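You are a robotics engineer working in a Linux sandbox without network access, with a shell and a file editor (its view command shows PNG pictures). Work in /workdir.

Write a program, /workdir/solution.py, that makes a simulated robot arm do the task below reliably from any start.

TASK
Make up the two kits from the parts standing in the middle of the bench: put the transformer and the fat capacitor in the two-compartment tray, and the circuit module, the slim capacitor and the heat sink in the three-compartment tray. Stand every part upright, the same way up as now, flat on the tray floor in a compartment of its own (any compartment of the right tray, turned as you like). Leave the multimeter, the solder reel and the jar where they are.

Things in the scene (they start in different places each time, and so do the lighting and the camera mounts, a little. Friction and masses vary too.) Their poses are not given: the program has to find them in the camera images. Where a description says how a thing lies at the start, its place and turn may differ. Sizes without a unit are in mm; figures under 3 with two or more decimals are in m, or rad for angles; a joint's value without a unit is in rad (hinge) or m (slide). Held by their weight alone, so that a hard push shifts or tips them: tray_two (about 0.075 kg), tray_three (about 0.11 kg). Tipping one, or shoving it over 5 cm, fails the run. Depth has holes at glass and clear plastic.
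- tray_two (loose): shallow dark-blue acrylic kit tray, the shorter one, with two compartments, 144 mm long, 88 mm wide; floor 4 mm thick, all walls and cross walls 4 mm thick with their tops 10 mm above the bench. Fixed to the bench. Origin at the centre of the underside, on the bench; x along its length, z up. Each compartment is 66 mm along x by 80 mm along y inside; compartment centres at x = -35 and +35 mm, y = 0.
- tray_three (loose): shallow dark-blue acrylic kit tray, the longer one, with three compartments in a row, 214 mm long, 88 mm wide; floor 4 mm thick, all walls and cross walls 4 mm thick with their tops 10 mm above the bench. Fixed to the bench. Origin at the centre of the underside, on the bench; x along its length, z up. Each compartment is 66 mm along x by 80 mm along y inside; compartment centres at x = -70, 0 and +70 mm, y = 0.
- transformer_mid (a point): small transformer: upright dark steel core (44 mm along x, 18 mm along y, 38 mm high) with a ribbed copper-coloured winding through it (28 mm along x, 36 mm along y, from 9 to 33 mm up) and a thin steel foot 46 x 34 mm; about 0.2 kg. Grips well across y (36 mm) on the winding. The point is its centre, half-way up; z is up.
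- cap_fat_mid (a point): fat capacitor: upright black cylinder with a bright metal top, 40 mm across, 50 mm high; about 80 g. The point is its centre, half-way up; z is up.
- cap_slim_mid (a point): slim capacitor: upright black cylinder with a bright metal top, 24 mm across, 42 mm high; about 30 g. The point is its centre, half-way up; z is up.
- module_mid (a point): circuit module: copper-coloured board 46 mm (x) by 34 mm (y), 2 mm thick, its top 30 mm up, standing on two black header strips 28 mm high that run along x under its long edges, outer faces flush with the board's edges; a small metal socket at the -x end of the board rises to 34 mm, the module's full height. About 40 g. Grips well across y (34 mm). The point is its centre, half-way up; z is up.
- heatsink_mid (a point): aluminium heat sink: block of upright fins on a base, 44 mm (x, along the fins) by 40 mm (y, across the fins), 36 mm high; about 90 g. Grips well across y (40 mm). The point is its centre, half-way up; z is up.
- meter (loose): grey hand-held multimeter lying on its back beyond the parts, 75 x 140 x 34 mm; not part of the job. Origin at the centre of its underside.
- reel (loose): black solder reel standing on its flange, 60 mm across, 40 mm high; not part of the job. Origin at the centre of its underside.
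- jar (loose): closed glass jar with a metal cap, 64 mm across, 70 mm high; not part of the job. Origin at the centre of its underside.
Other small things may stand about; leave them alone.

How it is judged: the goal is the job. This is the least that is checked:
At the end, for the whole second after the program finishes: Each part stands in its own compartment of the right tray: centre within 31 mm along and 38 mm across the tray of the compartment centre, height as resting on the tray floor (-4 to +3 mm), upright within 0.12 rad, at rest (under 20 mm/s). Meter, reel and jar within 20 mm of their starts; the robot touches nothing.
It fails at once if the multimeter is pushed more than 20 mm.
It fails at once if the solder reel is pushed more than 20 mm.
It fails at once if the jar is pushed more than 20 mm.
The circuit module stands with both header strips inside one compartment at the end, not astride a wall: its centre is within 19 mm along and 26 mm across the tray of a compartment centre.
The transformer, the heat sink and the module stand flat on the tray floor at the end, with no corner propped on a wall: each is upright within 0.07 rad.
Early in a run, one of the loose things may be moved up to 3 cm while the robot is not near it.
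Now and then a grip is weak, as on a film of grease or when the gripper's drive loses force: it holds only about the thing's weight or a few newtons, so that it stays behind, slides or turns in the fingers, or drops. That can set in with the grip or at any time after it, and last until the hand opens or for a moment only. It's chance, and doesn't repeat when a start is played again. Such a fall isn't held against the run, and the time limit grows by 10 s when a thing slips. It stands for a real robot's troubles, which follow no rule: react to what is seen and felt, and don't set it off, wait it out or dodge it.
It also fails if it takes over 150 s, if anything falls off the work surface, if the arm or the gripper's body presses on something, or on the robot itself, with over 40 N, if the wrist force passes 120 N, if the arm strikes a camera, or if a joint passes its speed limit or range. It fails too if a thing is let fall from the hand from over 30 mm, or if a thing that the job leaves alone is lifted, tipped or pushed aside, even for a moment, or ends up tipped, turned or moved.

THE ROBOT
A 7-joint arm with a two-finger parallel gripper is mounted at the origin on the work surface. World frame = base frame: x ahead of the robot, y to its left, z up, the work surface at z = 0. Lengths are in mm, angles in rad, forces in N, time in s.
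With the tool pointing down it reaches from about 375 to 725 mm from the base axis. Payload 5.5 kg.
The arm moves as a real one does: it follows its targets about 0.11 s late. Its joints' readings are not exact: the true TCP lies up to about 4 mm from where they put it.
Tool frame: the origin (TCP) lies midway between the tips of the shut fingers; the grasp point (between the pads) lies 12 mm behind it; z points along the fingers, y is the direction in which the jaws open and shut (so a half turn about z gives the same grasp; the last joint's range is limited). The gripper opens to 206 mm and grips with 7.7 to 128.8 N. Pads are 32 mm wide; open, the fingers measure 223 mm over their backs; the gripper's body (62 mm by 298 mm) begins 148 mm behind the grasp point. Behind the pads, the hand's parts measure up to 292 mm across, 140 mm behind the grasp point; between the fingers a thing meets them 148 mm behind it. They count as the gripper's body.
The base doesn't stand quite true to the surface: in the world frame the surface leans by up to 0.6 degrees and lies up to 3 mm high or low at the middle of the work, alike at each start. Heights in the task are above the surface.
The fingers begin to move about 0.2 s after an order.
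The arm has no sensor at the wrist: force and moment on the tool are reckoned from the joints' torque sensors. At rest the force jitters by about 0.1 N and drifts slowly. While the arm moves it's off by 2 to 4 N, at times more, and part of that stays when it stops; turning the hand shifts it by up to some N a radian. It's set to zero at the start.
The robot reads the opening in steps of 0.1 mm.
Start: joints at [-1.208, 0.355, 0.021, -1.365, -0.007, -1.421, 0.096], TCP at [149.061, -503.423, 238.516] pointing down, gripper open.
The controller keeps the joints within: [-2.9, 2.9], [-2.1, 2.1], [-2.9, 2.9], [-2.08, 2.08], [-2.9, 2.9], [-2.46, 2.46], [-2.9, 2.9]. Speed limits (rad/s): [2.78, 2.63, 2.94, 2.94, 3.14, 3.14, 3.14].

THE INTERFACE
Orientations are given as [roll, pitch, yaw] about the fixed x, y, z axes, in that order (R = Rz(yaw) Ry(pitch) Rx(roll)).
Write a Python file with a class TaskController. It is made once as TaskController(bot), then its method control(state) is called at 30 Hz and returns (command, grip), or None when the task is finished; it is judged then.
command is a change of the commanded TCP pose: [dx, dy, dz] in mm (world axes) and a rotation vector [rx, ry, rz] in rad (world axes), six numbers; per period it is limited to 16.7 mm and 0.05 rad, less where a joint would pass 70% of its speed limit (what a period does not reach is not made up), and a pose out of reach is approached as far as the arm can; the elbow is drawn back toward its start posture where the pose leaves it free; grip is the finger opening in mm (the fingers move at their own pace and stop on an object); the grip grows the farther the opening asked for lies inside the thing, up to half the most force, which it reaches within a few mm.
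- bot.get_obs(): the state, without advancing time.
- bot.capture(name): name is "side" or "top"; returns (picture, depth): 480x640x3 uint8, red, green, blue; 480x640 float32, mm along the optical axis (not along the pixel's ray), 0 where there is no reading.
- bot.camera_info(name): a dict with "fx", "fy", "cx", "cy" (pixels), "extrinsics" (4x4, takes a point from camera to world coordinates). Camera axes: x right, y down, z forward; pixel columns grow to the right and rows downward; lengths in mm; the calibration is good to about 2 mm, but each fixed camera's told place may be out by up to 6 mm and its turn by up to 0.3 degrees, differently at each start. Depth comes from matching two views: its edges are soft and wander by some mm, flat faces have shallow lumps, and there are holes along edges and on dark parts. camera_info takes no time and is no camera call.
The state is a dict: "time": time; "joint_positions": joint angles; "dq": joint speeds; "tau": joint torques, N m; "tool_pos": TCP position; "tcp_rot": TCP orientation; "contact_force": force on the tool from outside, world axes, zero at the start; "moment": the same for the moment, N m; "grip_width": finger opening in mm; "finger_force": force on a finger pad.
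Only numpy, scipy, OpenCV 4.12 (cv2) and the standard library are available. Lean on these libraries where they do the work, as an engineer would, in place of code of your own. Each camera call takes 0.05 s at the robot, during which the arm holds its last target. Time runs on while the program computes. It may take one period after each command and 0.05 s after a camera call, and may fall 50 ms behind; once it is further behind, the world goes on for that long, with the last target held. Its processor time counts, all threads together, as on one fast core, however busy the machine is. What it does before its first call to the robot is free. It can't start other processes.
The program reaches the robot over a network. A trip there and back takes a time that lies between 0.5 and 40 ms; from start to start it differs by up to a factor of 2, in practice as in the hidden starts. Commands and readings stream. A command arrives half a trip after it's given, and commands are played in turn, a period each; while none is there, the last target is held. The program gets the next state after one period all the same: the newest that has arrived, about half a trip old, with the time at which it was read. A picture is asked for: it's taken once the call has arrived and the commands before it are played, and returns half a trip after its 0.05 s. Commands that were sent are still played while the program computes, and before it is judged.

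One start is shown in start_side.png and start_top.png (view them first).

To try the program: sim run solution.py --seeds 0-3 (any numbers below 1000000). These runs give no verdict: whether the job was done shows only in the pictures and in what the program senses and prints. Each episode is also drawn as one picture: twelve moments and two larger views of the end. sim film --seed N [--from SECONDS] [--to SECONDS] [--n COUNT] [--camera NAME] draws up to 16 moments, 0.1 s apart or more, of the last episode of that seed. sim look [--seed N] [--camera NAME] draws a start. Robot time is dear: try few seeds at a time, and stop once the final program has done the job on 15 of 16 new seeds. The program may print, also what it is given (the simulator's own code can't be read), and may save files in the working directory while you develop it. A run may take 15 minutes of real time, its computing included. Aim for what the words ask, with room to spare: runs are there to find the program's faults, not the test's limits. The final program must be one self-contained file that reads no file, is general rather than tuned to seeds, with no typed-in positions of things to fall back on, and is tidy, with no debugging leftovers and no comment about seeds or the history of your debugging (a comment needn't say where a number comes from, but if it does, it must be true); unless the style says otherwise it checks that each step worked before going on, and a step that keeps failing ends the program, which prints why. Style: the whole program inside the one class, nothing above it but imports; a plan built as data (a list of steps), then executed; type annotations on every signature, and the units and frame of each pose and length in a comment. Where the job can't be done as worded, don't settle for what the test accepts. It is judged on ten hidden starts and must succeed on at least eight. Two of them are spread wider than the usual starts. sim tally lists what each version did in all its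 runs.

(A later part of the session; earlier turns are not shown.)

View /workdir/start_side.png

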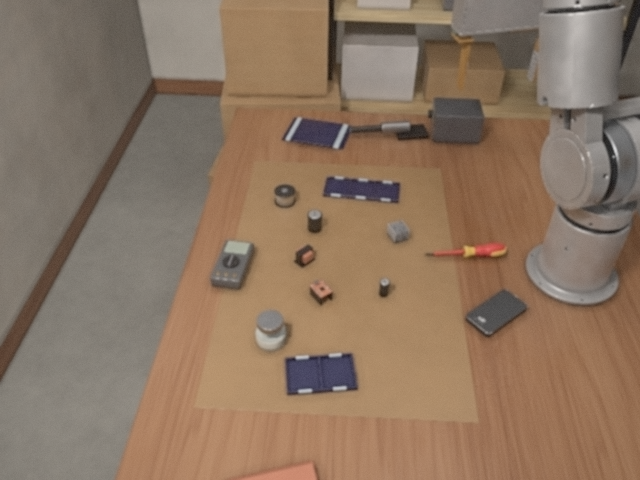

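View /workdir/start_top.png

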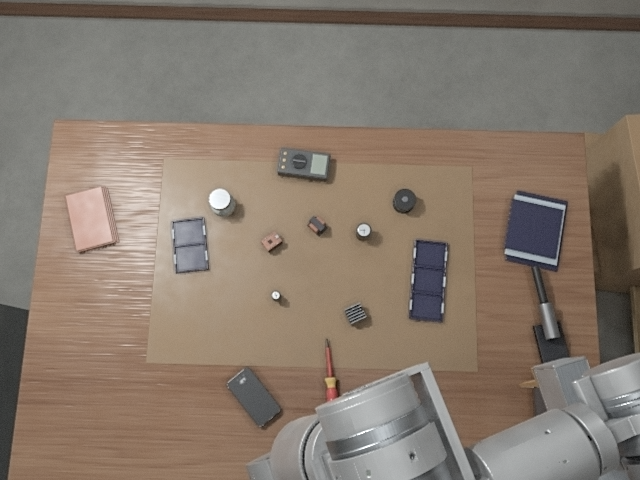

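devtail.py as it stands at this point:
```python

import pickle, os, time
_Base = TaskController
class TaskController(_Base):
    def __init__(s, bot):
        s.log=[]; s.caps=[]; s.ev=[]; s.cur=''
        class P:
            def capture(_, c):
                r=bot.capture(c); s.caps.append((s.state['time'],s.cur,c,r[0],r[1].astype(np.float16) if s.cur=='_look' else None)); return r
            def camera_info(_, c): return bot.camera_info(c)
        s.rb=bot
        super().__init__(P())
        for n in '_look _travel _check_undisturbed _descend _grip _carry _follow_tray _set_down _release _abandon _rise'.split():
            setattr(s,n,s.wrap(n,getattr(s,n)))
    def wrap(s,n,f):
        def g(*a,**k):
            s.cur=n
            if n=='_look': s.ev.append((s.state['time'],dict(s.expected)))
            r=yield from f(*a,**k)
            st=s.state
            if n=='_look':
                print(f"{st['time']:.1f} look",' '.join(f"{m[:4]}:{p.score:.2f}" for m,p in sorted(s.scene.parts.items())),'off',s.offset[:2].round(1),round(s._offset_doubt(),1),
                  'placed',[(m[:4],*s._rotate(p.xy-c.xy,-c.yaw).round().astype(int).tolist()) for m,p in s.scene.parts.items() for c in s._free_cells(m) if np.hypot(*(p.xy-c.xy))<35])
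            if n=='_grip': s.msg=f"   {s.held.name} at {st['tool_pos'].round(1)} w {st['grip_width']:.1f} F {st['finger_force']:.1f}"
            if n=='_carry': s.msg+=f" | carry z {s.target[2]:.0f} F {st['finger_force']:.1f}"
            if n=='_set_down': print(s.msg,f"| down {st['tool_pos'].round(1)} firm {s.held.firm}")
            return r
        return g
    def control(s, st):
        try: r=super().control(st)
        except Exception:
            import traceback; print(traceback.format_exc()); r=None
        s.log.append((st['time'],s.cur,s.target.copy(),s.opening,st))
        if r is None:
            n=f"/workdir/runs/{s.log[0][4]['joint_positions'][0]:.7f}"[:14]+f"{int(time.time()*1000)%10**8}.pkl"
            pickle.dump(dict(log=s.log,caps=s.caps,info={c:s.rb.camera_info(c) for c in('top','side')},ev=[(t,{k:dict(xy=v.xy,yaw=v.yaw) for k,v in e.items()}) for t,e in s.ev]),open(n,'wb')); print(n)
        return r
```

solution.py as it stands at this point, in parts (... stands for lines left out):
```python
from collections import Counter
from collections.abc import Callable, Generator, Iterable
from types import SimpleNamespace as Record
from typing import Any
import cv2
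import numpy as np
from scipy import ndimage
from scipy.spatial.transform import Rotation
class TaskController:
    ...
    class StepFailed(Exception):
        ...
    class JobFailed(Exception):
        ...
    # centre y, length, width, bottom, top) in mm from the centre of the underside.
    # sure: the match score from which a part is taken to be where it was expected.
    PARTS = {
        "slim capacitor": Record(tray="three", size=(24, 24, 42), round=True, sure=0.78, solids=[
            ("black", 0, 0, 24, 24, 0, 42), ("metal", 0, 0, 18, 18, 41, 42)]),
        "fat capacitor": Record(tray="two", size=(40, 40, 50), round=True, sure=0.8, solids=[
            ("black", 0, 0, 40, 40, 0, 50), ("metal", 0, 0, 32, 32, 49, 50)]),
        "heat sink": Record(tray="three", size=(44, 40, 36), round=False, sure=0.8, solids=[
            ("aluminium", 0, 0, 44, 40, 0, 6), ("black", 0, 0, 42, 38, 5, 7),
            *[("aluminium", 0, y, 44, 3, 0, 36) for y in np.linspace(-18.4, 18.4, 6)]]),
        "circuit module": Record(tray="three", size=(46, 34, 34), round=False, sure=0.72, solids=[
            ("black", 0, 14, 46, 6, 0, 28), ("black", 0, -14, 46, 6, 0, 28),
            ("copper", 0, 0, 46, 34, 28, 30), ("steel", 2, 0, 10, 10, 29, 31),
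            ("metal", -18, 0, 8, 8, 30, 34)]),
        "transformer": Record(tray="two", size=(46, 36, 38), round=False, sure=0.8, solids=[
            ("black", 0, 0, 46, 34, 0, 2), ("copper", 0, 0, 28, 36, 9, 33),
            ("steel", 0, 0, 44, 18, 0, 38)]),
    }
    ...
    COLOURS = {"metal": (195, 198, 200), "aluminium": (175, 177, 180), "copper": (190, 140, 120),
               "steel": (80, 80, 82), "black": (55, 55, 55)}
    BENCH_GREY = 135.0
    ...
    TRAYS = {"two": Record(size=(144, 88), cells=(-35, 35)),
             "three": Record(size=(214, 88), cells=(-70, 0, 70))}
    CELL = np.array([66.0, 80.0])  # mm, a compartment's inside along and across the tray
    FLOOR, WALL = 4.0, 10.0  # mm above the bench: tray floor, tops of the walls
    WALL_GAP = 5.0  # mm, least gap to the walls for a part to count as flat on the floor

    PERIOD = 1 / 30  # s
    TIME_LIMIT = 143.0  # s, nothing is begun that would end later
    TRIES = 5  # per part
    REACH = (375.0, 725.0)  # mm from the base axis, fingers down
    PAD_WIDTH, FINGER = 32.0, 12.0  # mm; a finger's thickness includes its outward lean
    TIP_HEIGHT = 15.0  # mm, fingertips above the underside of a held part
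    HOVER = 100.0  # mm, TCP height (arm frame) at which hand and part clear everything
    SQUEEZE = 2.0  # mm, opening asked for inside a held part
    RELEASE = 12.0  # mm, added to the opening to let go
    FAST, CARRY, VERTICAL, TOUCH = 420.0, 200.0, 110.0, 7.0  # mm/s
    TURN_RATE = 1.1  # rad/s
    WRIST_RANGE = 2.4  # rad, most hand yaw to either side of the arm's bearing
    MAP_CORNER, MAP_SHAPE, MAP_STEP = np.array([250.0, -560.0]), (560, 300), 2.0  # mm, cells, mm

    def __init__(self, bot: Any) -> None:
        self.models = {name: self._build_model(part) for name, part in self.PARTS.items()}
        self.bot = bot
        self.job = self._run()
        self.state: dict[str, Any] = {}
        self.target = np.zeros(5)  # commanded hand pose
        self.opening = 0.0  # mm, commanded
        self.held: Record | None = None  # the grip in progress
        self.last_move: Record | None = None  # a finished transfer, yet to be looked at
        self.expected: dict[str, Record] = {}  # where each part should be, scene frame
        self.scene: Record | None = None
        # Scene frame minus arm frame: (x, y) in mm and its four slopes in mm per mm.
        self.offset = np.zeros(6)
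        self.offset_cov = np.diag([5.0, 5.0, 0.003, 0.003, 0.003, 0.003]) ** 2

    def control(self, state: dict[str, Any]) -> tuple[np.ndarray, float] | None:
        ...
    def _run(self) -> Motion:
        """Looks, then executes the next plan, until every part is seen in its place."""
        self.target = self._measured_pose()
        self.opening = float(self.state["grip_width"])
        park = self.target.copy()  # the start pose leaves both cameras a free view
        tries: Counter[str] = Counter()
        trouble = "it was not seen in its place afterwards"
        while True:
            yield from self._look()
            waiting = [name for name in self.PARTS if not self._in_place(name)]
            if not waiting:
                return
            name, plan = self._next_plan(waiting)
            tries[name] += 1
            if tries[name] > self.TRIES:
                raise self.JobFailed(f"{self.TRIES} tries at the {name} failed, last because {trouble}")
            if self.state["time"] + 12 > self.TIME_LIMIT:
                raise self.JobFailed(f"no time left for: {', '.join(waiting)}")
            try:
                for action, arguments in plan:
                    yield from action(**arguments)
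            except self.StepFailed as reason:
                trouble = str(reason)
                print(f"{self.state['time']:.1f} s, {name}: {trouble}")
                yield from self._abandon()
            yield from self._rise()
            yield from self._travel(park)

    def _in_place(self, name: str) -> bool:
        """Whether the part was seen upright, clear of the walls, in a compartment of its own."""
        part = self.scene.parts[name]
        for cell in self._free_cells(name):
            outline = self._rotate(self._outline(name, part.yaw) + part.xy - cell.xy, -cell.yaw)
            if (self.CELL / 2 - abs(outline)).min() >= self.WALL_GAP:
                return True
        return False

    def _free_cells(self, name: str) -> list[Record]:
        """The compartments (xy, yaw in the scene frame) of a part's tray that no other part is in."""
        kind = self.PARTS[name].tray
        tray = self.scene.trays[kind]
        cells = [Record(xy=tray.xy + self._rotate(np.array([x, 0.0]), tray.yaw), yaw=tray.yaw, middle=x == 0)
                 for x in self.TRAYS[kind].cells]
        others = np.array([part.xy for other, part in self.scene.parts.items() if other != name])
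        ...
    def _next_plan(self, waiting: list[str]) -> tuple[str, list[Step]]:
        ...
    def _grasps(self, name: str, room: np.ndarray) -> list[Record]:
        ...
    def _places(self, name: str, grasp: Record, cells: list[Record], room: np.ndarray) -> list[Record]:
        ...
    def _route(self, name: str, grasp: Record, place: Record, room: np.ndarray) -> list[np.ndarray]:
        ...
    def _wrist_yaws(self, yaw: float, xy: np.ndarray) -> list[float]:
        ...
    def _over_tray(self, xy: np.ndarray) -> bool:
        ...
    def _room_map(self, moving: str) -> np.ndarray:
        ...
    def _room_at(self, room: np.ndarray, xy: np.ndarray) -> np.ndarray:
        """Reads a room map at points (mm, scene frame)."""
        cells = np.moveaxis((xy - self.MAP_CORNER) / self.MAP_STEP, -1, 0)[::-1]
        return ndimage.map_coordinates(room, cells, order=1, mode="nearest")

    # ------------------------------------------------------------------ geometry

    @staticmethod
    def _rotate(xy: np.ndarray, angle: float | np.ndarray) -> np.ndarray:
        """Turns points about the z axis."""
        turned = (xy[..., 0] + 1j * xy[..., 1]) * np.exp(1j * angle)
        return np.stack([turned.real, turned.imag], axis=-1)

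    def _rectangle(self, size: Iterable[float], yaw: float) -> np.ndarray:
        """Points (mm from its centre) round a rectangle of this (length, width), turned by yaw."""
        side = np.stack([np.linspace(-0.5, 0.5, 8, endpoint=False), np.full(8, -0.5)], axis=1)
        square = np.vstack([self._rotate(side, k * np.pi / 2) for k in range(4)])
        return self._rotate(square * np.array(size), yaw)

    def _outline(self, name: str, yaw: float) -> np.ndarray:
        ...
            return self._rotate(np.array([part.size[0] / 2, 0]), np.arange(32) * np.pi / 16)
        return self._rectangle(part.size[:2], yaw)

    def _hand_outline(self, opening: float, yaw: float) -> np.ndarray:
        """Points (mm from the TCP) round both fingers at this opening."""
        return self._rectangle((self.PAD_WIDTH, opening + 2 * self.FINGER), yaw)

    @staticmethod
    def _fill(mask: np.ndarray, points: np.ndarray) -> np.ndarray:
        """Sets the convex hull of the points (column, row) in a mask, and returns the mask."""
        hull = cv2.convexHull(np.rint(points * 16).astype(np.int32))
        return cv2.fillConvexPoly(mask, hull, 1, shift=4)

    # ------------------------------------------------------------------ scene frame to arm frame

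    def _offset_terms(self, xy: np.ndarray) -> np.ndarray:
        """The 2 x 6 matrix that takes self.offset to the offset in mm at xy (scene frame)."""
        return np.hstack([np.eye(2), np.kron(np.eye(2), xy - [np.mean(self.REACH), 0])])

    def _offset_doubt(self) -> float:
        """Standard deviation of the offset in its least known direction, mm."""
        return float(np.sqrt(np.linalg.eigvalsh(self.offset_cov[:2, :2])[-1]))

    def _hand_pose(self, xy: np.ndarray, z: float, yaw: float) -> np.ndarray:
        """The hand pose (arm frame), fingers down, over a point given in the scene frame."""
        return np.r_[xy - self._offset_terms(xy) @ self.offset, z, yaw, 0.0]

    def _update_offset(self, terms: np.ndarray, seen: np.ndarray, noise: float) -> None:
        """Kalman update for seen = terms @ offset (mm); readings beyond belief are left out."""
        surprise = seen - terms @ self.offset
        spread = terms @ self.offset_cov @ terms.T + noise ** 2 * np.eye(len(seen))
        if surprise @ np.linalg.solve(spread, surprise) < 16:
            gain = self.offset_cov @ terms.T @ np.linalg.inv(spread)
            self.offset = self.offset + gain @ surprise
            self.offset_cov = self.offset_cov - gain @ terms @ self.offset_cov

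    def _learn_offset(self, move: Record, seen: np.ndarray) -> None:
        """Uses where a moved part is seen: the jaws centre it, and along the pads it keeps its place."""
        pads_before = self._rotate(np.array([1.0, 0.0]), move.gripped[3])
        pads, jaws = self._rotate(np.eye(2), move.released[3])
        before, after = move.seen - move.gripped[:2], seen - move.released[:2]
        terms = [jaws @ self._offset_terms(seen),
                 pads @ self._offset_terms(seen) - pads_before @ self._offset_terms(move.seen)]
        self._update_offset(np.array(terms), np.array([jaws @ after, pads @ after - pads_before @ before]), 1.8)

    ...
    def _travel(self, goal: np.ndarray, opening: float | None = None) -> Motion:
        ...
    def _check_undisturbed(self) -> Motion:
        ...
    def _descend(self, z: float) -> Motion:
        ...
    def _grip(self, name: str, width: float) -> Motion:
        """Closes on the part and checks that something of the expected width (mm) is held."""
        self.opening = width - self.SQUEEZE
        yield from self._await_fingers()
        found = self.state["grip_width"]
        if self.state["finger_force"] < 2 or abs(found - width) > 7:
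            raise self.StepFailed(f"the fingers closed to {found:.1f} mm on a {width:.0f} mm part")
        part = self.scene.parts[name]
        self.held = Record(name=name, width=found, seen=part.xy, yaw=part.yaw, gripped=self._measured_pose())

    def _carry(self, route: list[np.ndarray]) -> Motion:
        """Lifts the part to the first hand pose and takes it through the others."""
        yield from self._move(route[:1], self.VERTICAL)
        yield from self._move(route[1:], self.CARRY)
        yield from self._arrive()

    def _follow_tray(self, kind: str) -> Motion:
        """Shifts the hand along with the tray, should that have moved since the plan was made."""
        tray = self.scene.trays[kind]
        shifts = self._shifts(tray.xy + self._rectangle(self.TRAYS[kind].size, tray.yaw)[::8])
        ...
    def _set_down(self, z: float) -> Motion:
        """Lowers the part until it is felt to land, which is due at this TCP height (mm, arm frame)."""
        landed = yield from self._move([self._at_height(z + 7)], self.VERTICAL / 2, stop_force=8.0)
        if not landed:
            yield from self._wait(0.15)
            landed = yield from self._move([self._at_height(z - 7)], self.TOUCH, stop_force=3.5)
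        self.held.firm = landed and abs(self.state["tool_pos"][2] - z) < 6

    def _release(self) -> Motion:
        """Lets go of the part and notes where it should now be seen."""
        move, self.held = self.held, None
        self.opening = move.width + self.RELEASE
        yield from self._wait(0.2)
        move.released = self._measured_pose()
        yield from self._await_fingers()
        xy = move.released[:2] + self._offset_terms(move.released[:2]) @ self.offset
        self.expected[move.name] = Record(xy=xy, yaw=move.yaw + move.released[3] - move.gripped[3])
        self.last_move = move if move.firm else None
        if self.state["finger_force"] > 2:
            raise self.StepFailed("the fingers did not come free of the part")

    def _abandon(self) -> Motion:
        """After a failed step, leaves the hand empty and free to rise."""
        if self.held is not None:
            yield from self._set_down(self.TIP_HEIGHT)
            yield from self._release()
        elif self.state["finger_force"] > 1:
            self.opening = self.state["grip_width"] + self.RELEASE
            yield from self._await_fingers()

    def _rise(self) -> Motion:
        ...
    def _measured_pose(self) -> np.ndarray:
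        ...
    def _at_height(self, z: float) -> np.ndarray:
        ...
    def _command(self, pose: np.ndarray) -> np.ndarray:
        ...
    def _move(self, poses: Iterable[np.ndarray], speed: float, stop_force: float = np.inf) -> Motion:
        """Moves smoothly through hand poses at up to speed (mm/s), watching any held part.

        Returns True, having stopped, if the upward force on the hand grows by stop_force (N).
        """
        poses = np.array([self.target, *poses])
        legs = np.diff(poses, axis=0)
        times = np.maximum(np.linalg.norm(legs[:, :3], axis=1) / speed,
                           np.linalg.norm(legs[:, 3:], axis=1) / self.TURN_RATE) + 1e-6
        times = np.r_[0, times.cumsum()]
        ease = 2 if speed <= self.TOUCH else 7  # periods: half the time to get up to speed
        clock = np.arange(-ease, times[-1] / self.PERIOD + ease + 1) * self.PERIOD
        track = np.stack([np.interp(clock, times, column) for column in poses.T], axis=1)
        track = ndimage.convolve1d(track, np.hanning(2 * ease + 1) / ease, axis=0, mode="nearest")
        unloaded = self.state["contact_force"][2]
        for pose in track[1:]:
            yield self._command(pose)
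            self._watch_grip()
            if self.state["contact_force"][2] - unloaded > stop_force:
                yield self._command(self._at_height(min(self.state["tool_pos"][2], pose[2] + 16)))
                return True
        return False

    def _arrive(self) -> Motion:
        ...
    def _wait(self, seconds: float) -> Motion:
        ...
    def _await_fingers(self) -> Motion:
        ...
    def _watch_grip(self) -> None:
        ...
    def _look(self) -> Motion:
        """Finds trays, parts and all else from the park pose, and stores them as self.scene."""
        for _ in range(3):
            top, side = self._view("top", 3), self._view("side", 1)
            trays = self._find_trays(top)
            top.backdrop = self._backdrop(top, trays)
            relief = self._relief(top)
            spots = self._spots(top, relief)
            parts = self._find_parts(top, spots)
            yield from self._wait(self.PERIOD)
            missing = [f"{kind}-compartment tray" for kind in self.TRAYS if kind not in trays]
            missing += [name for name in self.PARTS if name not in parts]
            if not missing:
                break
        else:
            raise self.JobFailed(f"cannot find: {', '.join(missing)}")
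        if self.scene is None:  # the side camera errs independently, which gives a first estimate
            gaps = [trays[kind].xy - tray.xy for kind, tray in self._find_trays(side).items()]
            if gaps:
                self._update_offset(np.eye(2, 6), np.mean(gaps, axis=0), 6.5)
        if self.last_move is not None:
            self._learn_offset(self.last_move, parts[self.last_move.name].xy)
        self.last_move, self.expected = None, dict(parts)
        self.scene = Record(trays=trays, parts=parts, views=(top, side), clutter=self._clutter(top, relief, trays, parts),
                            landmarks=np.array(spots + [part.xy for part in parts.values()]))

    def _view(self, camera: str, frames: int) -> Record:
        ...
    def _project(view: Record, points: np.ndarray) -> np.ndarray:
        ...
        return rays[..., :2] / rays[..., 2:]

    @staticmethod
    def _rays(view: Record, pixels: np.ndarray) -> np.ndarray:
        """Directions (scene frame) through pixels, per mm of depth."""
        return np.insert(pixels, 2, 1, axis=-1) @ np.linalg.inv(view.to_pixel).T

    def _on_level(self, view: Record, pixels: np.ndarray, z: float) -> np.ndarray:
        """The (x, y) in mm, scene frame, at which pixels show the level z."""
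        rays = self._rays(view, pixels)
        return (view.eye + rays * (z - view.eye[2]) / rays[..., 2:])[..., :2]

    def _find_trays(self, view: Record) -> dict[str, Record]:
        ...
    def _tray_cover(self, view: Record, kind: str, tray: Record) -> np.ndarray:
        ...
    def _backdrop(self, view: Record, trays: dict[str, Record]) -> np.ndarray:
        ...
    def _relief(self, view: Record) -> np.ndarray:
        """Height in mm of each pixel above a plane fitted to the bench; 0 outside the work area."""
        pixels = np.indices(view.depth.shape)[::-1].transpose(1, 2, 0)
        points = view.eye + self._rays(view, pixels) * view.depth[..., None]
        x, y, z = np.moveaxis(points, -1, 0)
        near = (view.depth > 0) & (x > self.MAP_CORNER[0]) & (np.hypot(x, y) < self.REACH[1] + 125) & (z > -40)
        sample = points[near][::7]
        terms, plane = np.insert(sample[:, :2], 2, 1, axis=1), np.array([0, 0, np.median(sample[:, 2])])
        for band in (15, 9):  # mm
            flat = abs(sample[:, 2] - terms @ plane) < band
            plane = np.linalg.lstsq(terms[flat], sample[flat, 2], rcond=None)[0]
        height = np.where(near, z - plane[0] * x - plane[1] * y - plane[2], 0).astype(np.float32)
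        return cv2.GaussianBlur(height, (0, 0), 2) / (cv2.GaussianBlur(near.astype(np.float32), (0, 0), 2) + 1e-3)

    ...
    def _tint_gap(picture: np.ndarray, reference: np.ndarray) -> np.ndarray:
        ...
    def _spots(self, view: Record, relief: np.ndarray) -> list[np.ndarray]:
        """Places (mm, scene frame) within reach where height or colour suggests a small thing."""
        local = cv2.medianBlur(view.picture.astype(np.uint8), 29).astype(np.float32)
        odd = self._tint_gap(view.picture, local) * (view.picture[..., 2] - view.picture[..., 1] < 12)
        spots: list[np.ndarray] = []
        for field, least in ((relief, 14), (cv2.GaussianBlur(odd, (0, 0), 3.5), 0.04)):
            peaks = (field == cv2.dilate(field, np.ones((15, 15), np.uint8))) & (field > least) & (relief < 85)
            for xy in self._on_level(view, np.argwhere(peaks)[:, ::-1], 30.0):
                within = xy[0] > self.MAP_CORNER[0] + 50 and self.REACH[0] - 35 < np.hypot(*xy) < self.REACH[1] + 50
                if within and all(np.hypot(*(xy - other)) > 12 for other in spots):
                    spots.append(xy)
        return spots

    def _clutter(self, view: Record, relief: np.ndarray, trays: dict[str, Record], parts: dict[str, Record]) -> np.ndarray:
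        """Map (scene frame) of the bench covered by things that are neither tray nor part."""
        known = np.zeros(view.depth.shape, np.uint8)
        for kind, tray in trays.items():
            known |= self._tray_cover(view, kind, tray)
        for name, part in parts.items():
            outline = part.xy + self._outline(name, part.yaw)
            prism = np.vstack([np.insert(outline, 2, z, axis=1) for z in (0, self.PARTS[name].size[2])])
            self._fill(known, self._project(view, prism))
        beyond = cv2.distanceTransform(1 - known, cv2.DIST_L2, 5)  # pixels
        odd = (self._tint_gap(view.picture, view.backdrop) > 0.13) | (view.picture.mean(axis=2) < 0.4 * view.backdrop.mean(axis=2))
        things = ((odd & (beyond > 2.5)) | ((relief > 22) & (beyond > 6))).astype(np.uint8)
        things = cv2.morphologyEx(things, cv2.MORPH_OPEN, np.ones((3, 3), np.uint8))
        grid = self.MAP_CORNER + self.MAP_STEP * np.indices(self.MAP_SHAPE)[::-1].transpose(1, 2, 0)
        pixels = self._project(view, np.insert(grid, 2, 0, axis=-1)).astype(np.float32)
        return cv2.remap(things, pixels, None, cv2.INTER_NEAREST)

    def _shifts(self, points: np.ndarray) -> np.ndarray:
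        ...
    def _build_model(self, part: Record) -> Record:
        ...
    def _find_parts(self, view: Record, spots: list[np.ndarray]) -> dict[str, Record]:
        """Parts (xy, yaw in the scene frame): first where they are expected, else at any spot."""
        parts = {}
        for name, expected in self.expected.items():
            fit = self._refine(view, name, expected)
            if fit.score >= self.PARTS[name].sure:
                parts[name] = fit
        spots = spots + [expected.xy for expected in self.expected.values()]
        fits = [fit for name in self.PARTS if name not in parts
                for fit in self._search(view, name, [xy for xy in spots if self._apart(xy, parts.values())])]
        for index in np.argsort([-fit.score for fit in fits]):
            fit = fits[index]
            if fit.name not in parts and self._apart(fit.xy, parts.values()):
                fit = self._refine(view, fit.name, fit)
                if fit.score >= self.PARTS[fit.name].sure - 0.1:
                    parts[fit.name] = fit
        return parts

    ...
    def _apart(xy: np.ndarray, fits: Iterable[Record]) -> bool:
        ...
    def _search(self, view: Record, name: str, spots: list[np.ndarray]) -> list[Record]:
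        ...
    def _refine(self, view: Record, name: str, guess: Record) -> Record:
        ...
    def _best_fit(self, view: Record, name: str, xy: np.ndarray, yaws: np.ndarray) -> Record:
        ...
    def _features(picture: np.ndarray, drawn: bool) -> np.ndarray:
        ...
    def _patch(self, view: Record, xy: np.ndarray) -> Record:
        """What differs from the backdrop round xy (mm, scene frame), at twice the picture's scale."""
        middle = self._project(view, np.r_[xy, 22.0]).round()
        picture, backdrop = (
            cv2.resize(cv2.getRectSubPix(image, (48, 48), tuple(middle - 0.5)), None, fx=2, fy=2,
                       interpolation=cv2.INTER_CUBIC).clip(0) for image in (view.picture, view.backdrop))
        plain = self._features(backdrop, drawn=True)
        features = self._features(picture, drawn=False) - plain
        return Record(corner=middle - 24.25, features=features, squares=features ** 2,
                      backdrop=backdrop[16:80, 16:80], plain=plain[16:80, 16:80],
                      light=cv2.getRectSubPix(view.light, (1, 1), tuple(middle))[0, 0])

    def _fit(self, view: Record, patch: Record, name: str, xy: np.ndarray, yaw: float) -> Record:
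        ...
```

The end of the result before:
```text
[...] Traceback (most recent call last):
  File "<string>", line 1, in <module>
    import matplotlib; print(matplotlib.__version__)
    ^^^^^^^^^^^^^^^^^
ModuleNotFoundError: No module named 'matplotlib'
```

```bash
cd /workdir; rm runs/*; cat > ed.py <<'E'
def edit(pairs,f='solution.py'):
    s=open(f).read()
    for a,b in pairs:
        assert s.count(a)==1,(s.count(a),a)
        s=s.replace(a,b)
    open(f,'w').write(s)
E
python3 - <<'E'
from ed import edit
edit([
('''    TIME_LIMIT = 143.0  # s, nothing is begun that would end later
''',''),
('''            if self.state["time"] + 12 > self.TIME_LIMIT:
                raise self.JobFailed(f"no time left for: {', '.join(waiting)}")
''',''),
('420.0, 200.0, 110.0, 7.0','470.0, 200.0, 110.0, 6.0'),('TURN_RATE = 1.1','TURN_RATE = 1.25'),
('[5.0, 5.0, 0.003, 0.003, 0.003, 0.003]','[6.0, 6.0, 0.005, 0.005, 0.005, 0.005]'),
('np.mean(gaps, axis=0), 6.5)','np.mean(gaps, axis=0), [8.0, 8.0])'),
('noise: float) -> None','noise: list[float]) -> None'),
('noise ** 2 * np.eye(len(seen))','np.diag(noise) ** 2'),
('''        self._update_offset(np.array(terms), np.array([jaws @ after, pads @ after - pads_before @ before]), 1.8)''',
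'''        self._update_offset(np.array(terms), np.array([jaws @ after, pads @ after - pads_before @ before]),
                            [1.8, 2.0 if move.firm else 4.0])'''),
('self.last_move = move if move.firm else None','self.last_move = move'),
('stop_force=3.5','stop_force=6.0'),
('min(self.state["tool_pos"][2], pose[2] + 16)','min(self.state["tool_pos"][2] + 1, pose[2] + 16)'),
('''        self.opening = width - self.SQUEEZE
        yield from self._await_fingers()
        found = self.state["grip_width"]
        if self.state["finger_force"] < 2 or abs(found - width) > 7:
            raise self.StepFailed(f"the fingers closed to {found:.1f} mm on a {width:.0f} mm part")
        part = self.scene.parts[name]
        self.held = Record(name=name, width=found, seen=part.xy, yaw=part.yaw, gripped=self._measured_pose())
''','''        part = self.scene.parts[name]
        for _ in range(3):
            self.opening = width - self.SQUEEZE
            yield from self._await_fingers()
            found, force = self.state["grip_width"], self.state["finger_force"]
            if force > self.FIRM and abs(found - width) < 7:
                self.held = Record(name=name, width=found, seen=part.xy, yaw=part.yaw, gripped=self._measured_pose())
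                return
            self.opening = found + self.RELEASE
            yield from self._await_fingers()
            if not self.SQUEEZE / 4 < found - width + self.SQUEEZE < 7:
                raise self.StepFailed(f"the fingers closed to {found:.1f} mm on a {width:.0f} mm part")
        raise self.StepFailed(f"the grip stayed weak, at {force:.1f} N")
'''),
('''    RELEASE = 12.0''','''    FIRM = 15.0  # N, least finger force of a sound grip
    RELEASE = 12.0'''),
('''        elif self.state["finger_force"] > 1:
            self.opening = self.state["grip_width"] + self.RELEASE
            yield from self._await_fingers()
''',''),
('''            if fit.score >= self.PARTS[name].sure:
                parts[name] = fit
        spots = spots + [expected.xy for expected in self.expected.values()]
''','''            if fit.score >= self.PARTS[name].sure:
                parts[name] = fit
        if self.scene is not None:  # a part that is elsewhere has changed the picture there
            change = cv2.blur(abs(view.picture - self.scene.views[0].picture).mean(axis=2), (13, 13))
            spots = [xy for xy in spots if self._sample(change, self._project(view, np.r_[xy, 30.0])) > 6]
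            spots += [expected.xy for expected in self.expected.values()]
'''),
('light=cv2.getRectSubPix(view.light, (1, 1), tuple(middle))[0, 0])','light=self._sample(view.light, middle))'),
('''    def _on_level(''','''    @staticmethod
    def _sample(image: np.ndarray, pixel: np.ndarray) -> float:
        """The value of a one-channel image at a pixel."""
        return float(cv2.getRectSubPix(image, (1, 1), tuple(pixel))[0, 0])

    def _on_level('''),
('''        spots: list[np.ndarray] = []
''','''        raised = (view.depth > 0) & (view.depth * self._rays(view, self._pixels(view))[..., 2] + view.eye[2] > self.HOVER + 30)
        away_from_arm = cv2.dilate(raised.astype(np.uint8), np.ones((25, 25), np.uint8)) == 0
        spots: list[np.ndarray] = []
'''),
('& (field > least) & (relief < 85)','& (field > least) & away_from_arm'),
('''        pixels = np.indices(view.depth.shape)[::-1].transpose(1, 2, 0)
        points = view.eye + self._rays(view, pixels) * view.depth[..., None]
''','''        points = view.eye + self._rays(view, self._grid(view.depth.shape)) * view.depth[..., None]
        view.heights = np.where(view.depth > 0, points[..., 2], 0)
'''),
('''        raised = (view.depth > 0) & (view.depth * self._rays(view, self._pixels(view))[..., 2] + view.eye[2] > self.HOVER + 30)
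        away_from_arm = cv2.dilate(raised.astype(np.uint8), np.ones((25, 25), np.uint8)) == 0
''','''        away_from_arm = cv2.dilate(view.heights, np.ones((25, 25), np.uint8)) < self.HOVER + 30
'''),
('np.indices(self.MAP_SHAPE)[::-1].transpose(1, 2, 0)','self._grid(self.MAP_SHAPE)'),
('''    @staticmethod
    def _fill(''','''    @staticmethod
    def _grid(shape: tuple[int, ...]) -> np.ndarray:
        """The (column, row) of every cell of an image."""
        return np.indices(shape)[::-1].transpose(1, 2, 0)

    @staticmethod
    def _fill('''),
('size=(44, 40, 36), round=False, sure=0.8','size=(44, 40, 36), round=False, sure=0.7'),
])
edit([
("""            n=f"/workdir/runs/{s.log[0][4]['joint_positions'][0]:.7f}"[:14]+f"{int(time.time()*1000)%10**8}.pkl"
            pickle.dump(dict(log=s.log,caps=s.caps,""","""            n=f"/workdir/runs/{int(time.time()*1000)%10**8}.pkl"
            for k in range(0,len(s.caps),20): pickle.dump(s.caps[k:k+20],open(n+f'.c{k:03d}','wb'))
            pickle.dump(dict(log=s.log,"""),
("""        s.log.append(""","""        if s.held and s.cur!='_release' and abs(st['finger_force']-getattr(s,'pf',0))>12 and s.cur!='_grip' and getattr(s,'ph',None) is s.held: print(f"      t {st['time']:.2f} {s.cur} force {s.pf:.1f}->{st['finger_force']:.1f} w {st['grip_width']:.1f} z {st['tool_pos'][2]:.0f}")
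        s.pf=st['finger_force']; s.ph=s.held
        s.log.append("""),
],'devtail.py')
E
cat solution.py devtail.py > dev.py; sim run dev.py --seeds 3-10 | grep -v drawn
```

```text
seed 3: ran (86.79 s, 4.22 s of it while the program computed)
  peaks (forces smoothed over 0.04 s; joint_speed as a share of its limit): {'wrist_N': 19.22, 'joint_speed': 0.36}
  printed:
    2.7 look circ:0.85 fat :0.92 heat:0.95 slim:0.92 tran:0.92 off [0.6 0.7] 4.8 placed []
          t 8.19 _carry force 49.0->30.2 w 23.3 z 15
       slim capacitor at [499.  205.6  15.4] w 23.1 F 49.0 | carry z 55 F 22.8 | down [448.  309.   12.5] firm False
    19.4 look circ:0.85 fat :0.92 heat:0.94 slim:0.86 tran:0.91 off [ 3.5 -0.9] 3.7 placed [('slim', -4, 6)]
       fat capacitor at [590.2 -21.7  15.4] w 39.3 F 52.8 | carry z 63 F 52.8 | down [ 420.6 -398.    18.4] firm True
    35.8 look circ:0.85 fat :0.86 heat:0.94 slim:0.85 tran:0.91 off [ 2.9 -5.8] 2.5 placed [('slim', -4, 6), ('fat ', 6, -9)]
       circuit module at [482.3  48.9  15.4] w 33.7 F 64.4 | carry z 47 F 64.4 | down [514.4 300.8  18.8] firm True
    51.9 look circ:0.94 fat :0.86 heat:0.94 slim:0.84 tran:0.91 off [ 3.3 -5.7] 2.3 placed [('slim', -4, 6), ('fat ', 6, -9), ('circ', -2, -1)]
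       transformer at [652.6  91.2  15.6] w 35.7 F 64.4 | carry z 51 F 64.4 | down [ 490.5 -387.9   19. ] firm True
    68.4 look circ:0.94 fat :0.83 heat:0.94 slim:0.85 tran:0.92 off [ 4.2 -4.9] 1.6 placed [('slim', -4, 6), ('fat ', 5, -10), ('tran', 4, -3), ('circ', -2, -1)]
       heat sink at [ 465.6 -213.9   14.8] w 39.8 F 64.3 | carry z 49 F 64.3 | down [376.3 327.4  15.8] firm True
    85.4 look circ:0.94 fat :0.84 heat:0.77 slim:0.81 tran:0.92 off [ 4.3 -4.3] 1.0 placed [('heat', 0, -3), ('slim', -3, 7), ('fat ', 5, -10), ('tran', 4, -4), ('circ', -1, 0)]
    Both kits are made up.
    /workdir/runs/18974858.pkl
seed 4: ran (76.42 s, 4.2 s of it while the program computed)
  peaks (forces smoothed over 0.04 s; joint_speed as a share of its limit): {'wrist_N': 9.65, 'joint_speed': 0.28}
  printed:
    1.6 look circ:0.83 fat :0.88 heat:0.95 slim:0.88 tran:0.94 off [-2.  -1.6] 4.8 placed []
       slim capacitor at [656.6 114.1  15.4] w 23.1 F 49.0 | carry z 55 F 49.0 | down [ 594.2 -386.5   19.7] firm True
    18.7 look circ:0.82 fat :0.88 heat:0.95 slim:0.84 tran:0.94 off [-3.5 -1.8] 3.6 placed [('slim', 1, 0)]
       fat capacitor at [675.8 -41.5  15.9] w 39.3 F 52.7 | carry z 63 F 52.7 | down [535.4 417.9  16.5] firm True
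    36.2 look circ:0.82 fat :0.86 heat:0.95 slim:0.84 tran:0.94 off [-2.3  1.1] 2.3 placed [('fat ', -3, -5), ('slim', 1, 0)]
    39.6 s, circuit module: something on the bench has moved
    43.8 look circ:0.82 fat :0.86 heat:0.95 slim:0.84 tran:0.94 off [-2.3  1.1] 2.3 placed [('fat ', -3, -5), ('slim', 0, 2)]
    47.3 s, circuit module: something on the bench has moved
    51.6 look circ:0.82 fat :0.86 heat:0.95 slim:0.84 tran:0.94 off [-2.3  1.1] 2.3 placed [('fat ', -3, -5), ('slim', 2, 2)]
    55.0 s, circuit module: something on the bench has moved
    59.4 look circ:0.81 fat :0.86 heat:0.95 slim:0.83 tran:0.94 off [-2.3  1.1] 2.3 placed [('fat ', -3, -5), ('slim', 1, 1)]
    62.8 s, circuit module: something on the bench has moved
    67.0 look circ:0.82 fat :0.86 heat:0.95 slim:0.84 tran:0.94 off [-2.3  1.1] 2.3 placed [('fat ', -3, -5), ('slim', 2, 2)]
    70.5 s, circuit module: something on the bench has moved
    74.8 look circ:0.82 fat :0.86 heat:0.95 slim:0.83 tran:0.94 off [-2.3  1.1] 2.3 placed [('fat ', -3, -5), ('slim', 2, 2)]
    Stopped: 5 tries at the circuit module failed, last because something on the bench has moved
    /workdir/runs/18955997.pkl
seed 5: ran (90.38 s, 4.09 s of it while the program computed)
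  peaks (forces smoothed over 0.04 s; joint_speed as a share of its limit): {'wrist_N': 25.76, 'joint_speed': 0.39}
  printed:
    2.2 look circ:0.77 fat :0.89 heat:0.94 slim:0.86 tran:0.91 off [-0.6 -0.4] 4.8 placed []
    5.4 s, slim capacitor: something on the bench has moved
    9.2 look circ:0.77 fat :0.89 heat:0.94 slim:0.86 tran:0.90 off [-0.6 -0.4] 4.8 placed []
       slim capacitor at [525.7   5.1  15.4] w 23.1 F 49.0 | carry z 55 F 49.0 | down [558.  378.7  18.5] firm True
    26.6 look circ:0.77 fat :0.89 heat:0.94 slim:0.83 tran:0.91 off [1.6 0.5] 3.6 placed [('slim', -1, -3)]
       fat capacitor at [ 591.3 -123.    15.4] w 39.3 F 52.8 | carry z 63 F 52.8 | down [ 611.4 -235.2   19.6] firm True
    41.8 look circ:0.77 fat :0.90 heat:0.94 slim:0.82 tran:0.91 off [ 2.7 -0. ] 2.4 placed [('fat ', -4, 1), ('slim', -1, -3)]
       circuit module at [389.7 206.6  15.4] w 33.8 F 64.4 | carry z 47 F 64.4 | down [622.1 358.6  20.9] firm True
    57.4 look circ:0.92 fat :0.90 heat:0.94 slim:0.78 tran:0.91 off [3.1 0.1] 1.6 placed [('fat ', -4, 1), ('slim', -1, -5), ('circ', -2, 0)]
       transformer at [655.8 -85.5  15.2] w 35.8 F 64.4 | carry z 51 F 64.4 | down [ 540.6 -225.4   17.9] firm True
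    72.2 look circ:0.92 fat :0.89 heat:0.94 slim:0.77 tran:0.94 off [2.3 0.1] 1.1 placed [('tran', 1, 1), ('fat ', -4, 1), ('circ', -2, 0), ('slim', -2, -3)]
       heat sink at [587.2  48.   15.3] w 40.1 F 63.3 | carry z 49 F 63.3 | down [486.5 396.1  17.3] firm True
    88.9 look circ:0.92 fat :0.88 heat:0.79 slim:0.77 tran:0.94 off [2.3 0.1] 1.1 placed [('heat', -1, -1), ('tran', 2, 1), ('fat ', -4, 1), ('circ', -2, 0), ('slim', -1, -5)]
    Both kits are made up.
    /workdir/runs/18968727.pkl
seed 6: ran (82.09 s, 3.8 s of it while the program computed)
  peaks (forces smoothed over 0.04 s; joint_speed as a share of its limit): {'wrist_N': 33.55, 'joint_speed': 0.44}
  printed:
    2.2 look circ:0.80 fat :0.86 heat:0.95 slim:0.86 tran:0.90 off [-0.5 -1.4] 4.8 placed []
          t 7.70 _carry force 48.3->15.0 w 23.6 z 15
       slim capacitor at [566.2 -56.5  15.4] w 23.1 F 48.3 | carry z 55 F 4.7 | down [ 437.2 -359.8   14. ] firm False
    18.7 look circ:0.80 fat :0.87 heat:0.94 slim:0.75 tran:0.90 off [ 0.  -4.5] 3.9 placed [('slim', -5, 4)]
       fat capacitor at [586.4 134.6  15.4] w 39.3 F 52.7 | carry z 63 F 52.7 | down [559.4 296.4  18.6] firm True
    35.2 look circ:0.80 fat :0.85 heat:0.94 slim:0.75 tran:0.90 off [-0.  -3.9] 2.1 placed [('fat ', -2, -1), ('slim', -5, 4)]
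       heat sink at [472.9  11.6  15.3] w 39.8 F 64.4 | carry z 49 F 64.4 | down [ 505.2 -362.6   20.2] firm True
    52.2 look circ:0.79 fat :0.86 heat:0.83 slim:0.76 tran:0.90 off [ 1.4 -3.2] 1.6 placed [('heat', -5, 1), ('fat ', -2, -1), ('slim', -7, 4)]
       circuit module at [ 445.5 -143.8   14.7] w 34.2 F 62.6 | carry z 47 F 62.6 | down [ 362.6 -349.    18.1] firm True
    64.9 look circ:0.93 fat :0.86 heat:0.86 slim:0.76 tran:0.90 off [ 1.5 -3.2] 1.6 placed [('heat', -4, 2), ('fat ', -2, -1), ('circ', 0, 1), ('slim', -6, 4)]
       transformer at [609.8  38.3  15.5] w 35.7 F 64.4 | carry z 51 F 64.4 | down [488.2 299.1  17.5] firm True
    80.6 look circ:0.93 fat :0.86 heat:0.86 slim:0.76 tran:0.91 off [ 1.6 -3.1] 1.4 placed [('heat', -4, 3), ('tran', 0, -1), ('fat ', -2, -1), ('circ', 0, 1), ('slim', -6, 4)]
    Both kits are made up.
    /workdir/runs/18968842.pkl
seed 7: ran (74.95 s, 5.01 s of it while the program computed)
  peaks (forces smoothed over 0.04 s; joint_speed as a share of its limit): {'wrist_N': 14.23, 'joint_speed': 0.43}
  printed:
    2.6 look circ:0.81 fat :0.94 heat:0.92 slim:0.92 tran:0.92 off [-0.7 -0.6] 4.8 placed []
    5.2 s, slim capacitor: something on the bench has moved
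    8.6 look circ:0.81 fat :0.94 heat:0.90 slim:0.93 tran:0.93 off [-0.7 -0.6] 4.8 placed []
       slim capacitor at [435.9  -8.3  15.4] w 23.1 F 49.0 | carry z 55 F 49.0 | down [502.4 424.2  18.6] firm True
    25.8 look circ:0.81 fat :0.94 heat:0.91 slim:0.83 tran:0.93 off [0.5 2.1] 3.6 placed [('slim', 2, 6)]
       fat capacitor at [ 476.1 -187.2   15.6] w 39.3 F 52.8 | carry z 63 F 52.7 | down [ 465.5 -295.5   19.6] firm True
    39.4 look circ:0.81 fat :0.89 heat:0.91 slim:0.84 tran:0.93 off [ 2.1 -0.7] 2.1 placed [('fat ', -5, 1), ('slim', 2, 6)]
    42.6 s, circuit module: something on the bench has moved
    46.2 look circ:0.81 fat :0.89 heat:0.91 slim:0.83 tran:0.92 off [ 2.1 -0.7] 2.1 placed [('fat ', -5, 1), ('slim', 2, 6)]
    49.4 s, circuit module: something on the bench has moved
    53.1 look circ:0.81 fat :0.89 heat:0.91 slim:0.83 tran:0.93 off [ 2.1 -0.7] 2.1 placed [('fat ', -5, 1), ('slim', 4, 5)]
    56.3 s, circuit module: something on the bench has moved
    59.9 look circ:0.81 fat :0.90 heat:0.91 slim:0.84 tran:0.93 off [ 2.1 -0.7] 2.1 placed [('fat ', -5, 1), ('slim', 2, 5)]
    63.1 s, circuit module: something on the bench has moved
    66.8 look circ:0.81 fat :0.89 heat:0.91 slim:0.84 tran:0.93 off [ 2.1 -0.7] 2.1 placed [('fat ', -5, 1), ('slim', 2, 6)]
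    70.0 s, circuit module: something on the bench has moved
    73.5 look circ:0.81 fat :0.89 heat:0.91 slim:0.84 tran:0.92 off [ 2.1 -0.7] 2.1 placed [('fat ', -5, 1), ('slim', 2, 6)]
    Stopped: 5 tries at the circuit module failed, last because something on the bench has moved
    /workdir/runs/19038800.pkl
seed 8: ran (92.15 s, 5.02 s of it while the program computed)
  peaks (forces smoothed over 0.04 s; joint_speed as a share of its limit): {'wrist_N': 55.16, 'joint_speed': 0.4}
  printed:
    3.1 look circ:0.81 fat :0.90 heat:0.92 slim:0.89 tran:0.94 off [1.4 3.5] 4.8 placed []
    6.3 s, slim capacitor: something on the bench has moved
    10.1 look circ:0.78 fat :0.90 heat:0.90 slim:0.90 tran:0.93 off [1.4 3.5] 4.8 placed []
          t 15.64 _carry force 49.1->20.1 w 23.5 z 15
          t 15.68 _carry force 20.1->6.1 w 23.8 z 15
       slim capacitor at [659.6  78.9  15.4] w 23.1 F 49.1 | carry z 100 F 3.0 | down [ 543.6 -300.3   12.6] firm False
    28.3 look circ:0.78 fat :0.90 heat:0.90 slim:0.84 tran:0.93 off [ 2.2 -3. ] 3.9 placed [('slim', -9, 8)]
       fat capacitor at [657.9 -96.8  15.6] w 39.3 F 52.7 | carry z 63 F 52.7 | down [499.1 313.1  17.2] firm True
    46.0 look circ:0.78 fat :0.89 heat:0.90 slim:0.83 tran:0.93 off [ 3.4 -1.8] 1.8 placed [('fat ', 4, 2), ('slim', -7, 9)]
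       circuit module at [ 455.5 -102.    15. ] w 33.7 F 64.4 | carry z 47 F 64.4 | down [ 611.8 -299.6   20.6] firm True
    59.5 look circ:0.95 fat :0.90 heat:0.92 slim:0.83 tran:0.94 off [ 3.8 -1.6] 1.5 placed [('fat ', 4, 2), ('slim', -10, 8), ('circ', -4, 1)]
       transformer at [448.3 100.4  15.3] w 35.7 F 64.3 | carry z 51 F 64.3 | down [566.3 321.6  19.7] firm True
    76.0 look circ:0.95 fat :0.88 heat:0.90 slim:0.83 tran:0.93 off [ 4.  -1.3] 1.4 placed [('tran', 3, 2), ('fat ', 5, 2), ('slim', -10, 8), ('circ', -4, 1)]
       heat sink at [564.4   1.6  14.5] w 39.9 F 63.9 | carry z 49 F 63.9 | down [ 470.8 -288.5   18.1] firm True
    90.7 look circ:0.95 fat :0.89 heat:0.83 slim:0.80 tran:0.94 off [ 3.8 -1.4] 1.4 placed [('tran', 3, 2), ('heat', 0, 1), ('fat ', 5, 2), ('slim', -9, 9), ('circ', -4, 1)]
    Both kits are made up.
    /workdir/runs/19078726.pkl
seed 9: ran (98.97 s, 4.49 s of it while the program computed)
  peaks (forces smoothed over 0.04 s; joint_speed as a share of its limit): {'wrist_N': 26.3, 'joint_speed': 0.32}
  printed:
    2.5 look circ:0.80 fat :0.87 heat:0.95 slim:0.86 tran:0.92 off [ 1.7 -4.3] 4.8 placed []
    5.5 s, slim capacitor: something on the bench has moved
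    8.9 look circ:0.80 fat :0.88 heat:0.90 slim:0.86 tran:0.91 off [ 1.7 -4.3] 4.8 placed []
       slim capacitor at [690.8 -26.5  15.6] w 23.1 F 49.0 | carry z 55 F 49.0 | down [542.5 393.9  17.1] firm True
    26.5 look circ:0.80 fat :0.88 heat:0.90 slim:0.84 tran:0.91 off [10.   1.7] 3.7 placed [('slim', 12, 15)]
       fat capacitor at [651.5 103.1  15.3] w 39.3 F 52.7 | carry z 63 F 52.7 | down [ 538.3 -364.2   19.1] firm True
    44.8 look circ:0.80 fat :0.87 heat:0.90 slim:0.84 tran:0.92 off [9.9 1.4] 1.6 placed [('fat ', 0, -2), ('slim', 12, 15)]
       circuit module at [ 616.9 -155.2   15.1] w 33.7 F 64.4 | carry z 47 F 64.4 | down [466.1 369.5  16.1] firm True
    62.0 look circ:0.94 fat :0.88 heat:0.90 slim:0.84 tran:0.91 off [9.9 1.8] 1.4 placed [('fat ', 0, -2), ('slim', 12, 15), ('circ', 1, 0)]
       heat sink at [411.3 187.9  15.4] w 39.7 F 64.4 | carry z 49 F 64.4 | down [601.3 403.2  20.3] firm True
    78.1 look circ:0.93 fat :0.88 heat:0.92 slim:0.83 tran:0.92 off [9.8 2. ] 1.4 placed [('heat', 3, 1), ('fat ', 0, -2), ('slim', 13, 15), ('circ', 2, 1)]
    80.5 s, transformer: something on the bench has moved
    83.6 look circ:0.94 fat :0.89 heat:0.92 slim:0.83 tran:0.91 off [9.8 2. ] 1.4 placed [('heat', 3, 1), ('fat ', 0, -2), ('slim', 13, 15), ('circ', 2, 1)]
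       transformer at [ 523.7 -136.9   15.5] w 35.8 F 64.4 | carry z 51 F 64.4 | down [ 607.9 -352.8   20.6] firm True
    97.6 look circ:0.94 fat :0.89 heat:0.92 slim:0.82 tran:0.94 off [10.  2.] 1.2 placed [('heat', 4, 1), ('tran', 3, -1), ('fat ', 1, -2), ('slim', 13, 15), ('circ', 2, 0)]
    Both kits are made up.
    /workdir/runs/19081710.pkl
seed 10: ran (82.85 s, 4.36 s of it while the program computed)
  peaks (forces smoothed over 0.04 s; joint_speed as a share of its limit): {'wrist_N': 54.18, 'joint_speed': 0.36}
  printed:
    3.0 look circ:0.80 fat :0.90 heat:0.96 slim:0.83 tran:0.92 off [ 0.3 -3.1] 4.8 placed []
          t 8.23 _carry force 49.0->27.0 w 23.4 z 15
          t 8.27 _carry force 27.0->13.2 w 23.6 z 15
       slim capacitor at [661.1   9.4  15.4] w 23.1 F 49.0 | carry z 55 F 10.5 | down [ 432.9 -305.5   12.6] firm False
    19.6 look circ:0.80 fat :0.89 heat:0.95 slim:0.76 tran:0.93 off [ 1.5 -1.6] 3.9 placed [('slim', 1, 3)]
       fat capacitor at [518.2 -44.   15.4] w 39.3 F 52.7 | carry z 63 F 52.7 | down [555.1 247.8  18.8] firm True
    36.2 look circ:0.80 fat :0.84 heat:0.96 slim:0.76 tran:0.92 off [ 2.3 -0.7] 2.7 placed [('fat ', -3, -4), ('slim', 1, 4)]
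       circuit module at [ 670.9 -148.1   15.4] w 33.7 F 64.4 | carry z 47 F 64.4 | down [ 499.7 -293.5   17.9] firm True
    51.8 look circ:0.95 fat :0.85 heat:0.96 slim:0.79 tran:0.92 off [ 2.3 -0.2] 2.5 placed [('fat ', -3, -5), ('circ', 2, 0), ('slim', 1, 3)]
       transformer at [580.5  19.2  14.3] w 36.0 F 64.4 | carry z 51 F 64.4 | down [484.2 260.8  15.9] firm True
    67.4 look circ:0.95 fat :0.86 heat:0.96 slim:0.79 tran:0.91 off [ 2.4 -0.4] 2.4 placed [('tran', 0, -2), ('fat ', -2, -4), ('circ', 3, 0), ('slim', 2, 3)]
       heat sink at [560.  -94.1  15.6] w 39.8 F 64.2 | carry z 49 F 64.2 | down [ 362.2 -321.5   18.1] firm True
    81.5 look circ:0.95 fat :0.85 heat:0.77 slim:0.78 tran:0.91 off [ 2.4 -0.1] 2.2 placed [('heat', -2, 0), ('tran', 0, -2), ('fat ', -2, -5), ('circ', 1, 1), ('slim', 0, 3)]
    Both kits are made up.
    /workdir/runs/19060132.pkl
8 run
```

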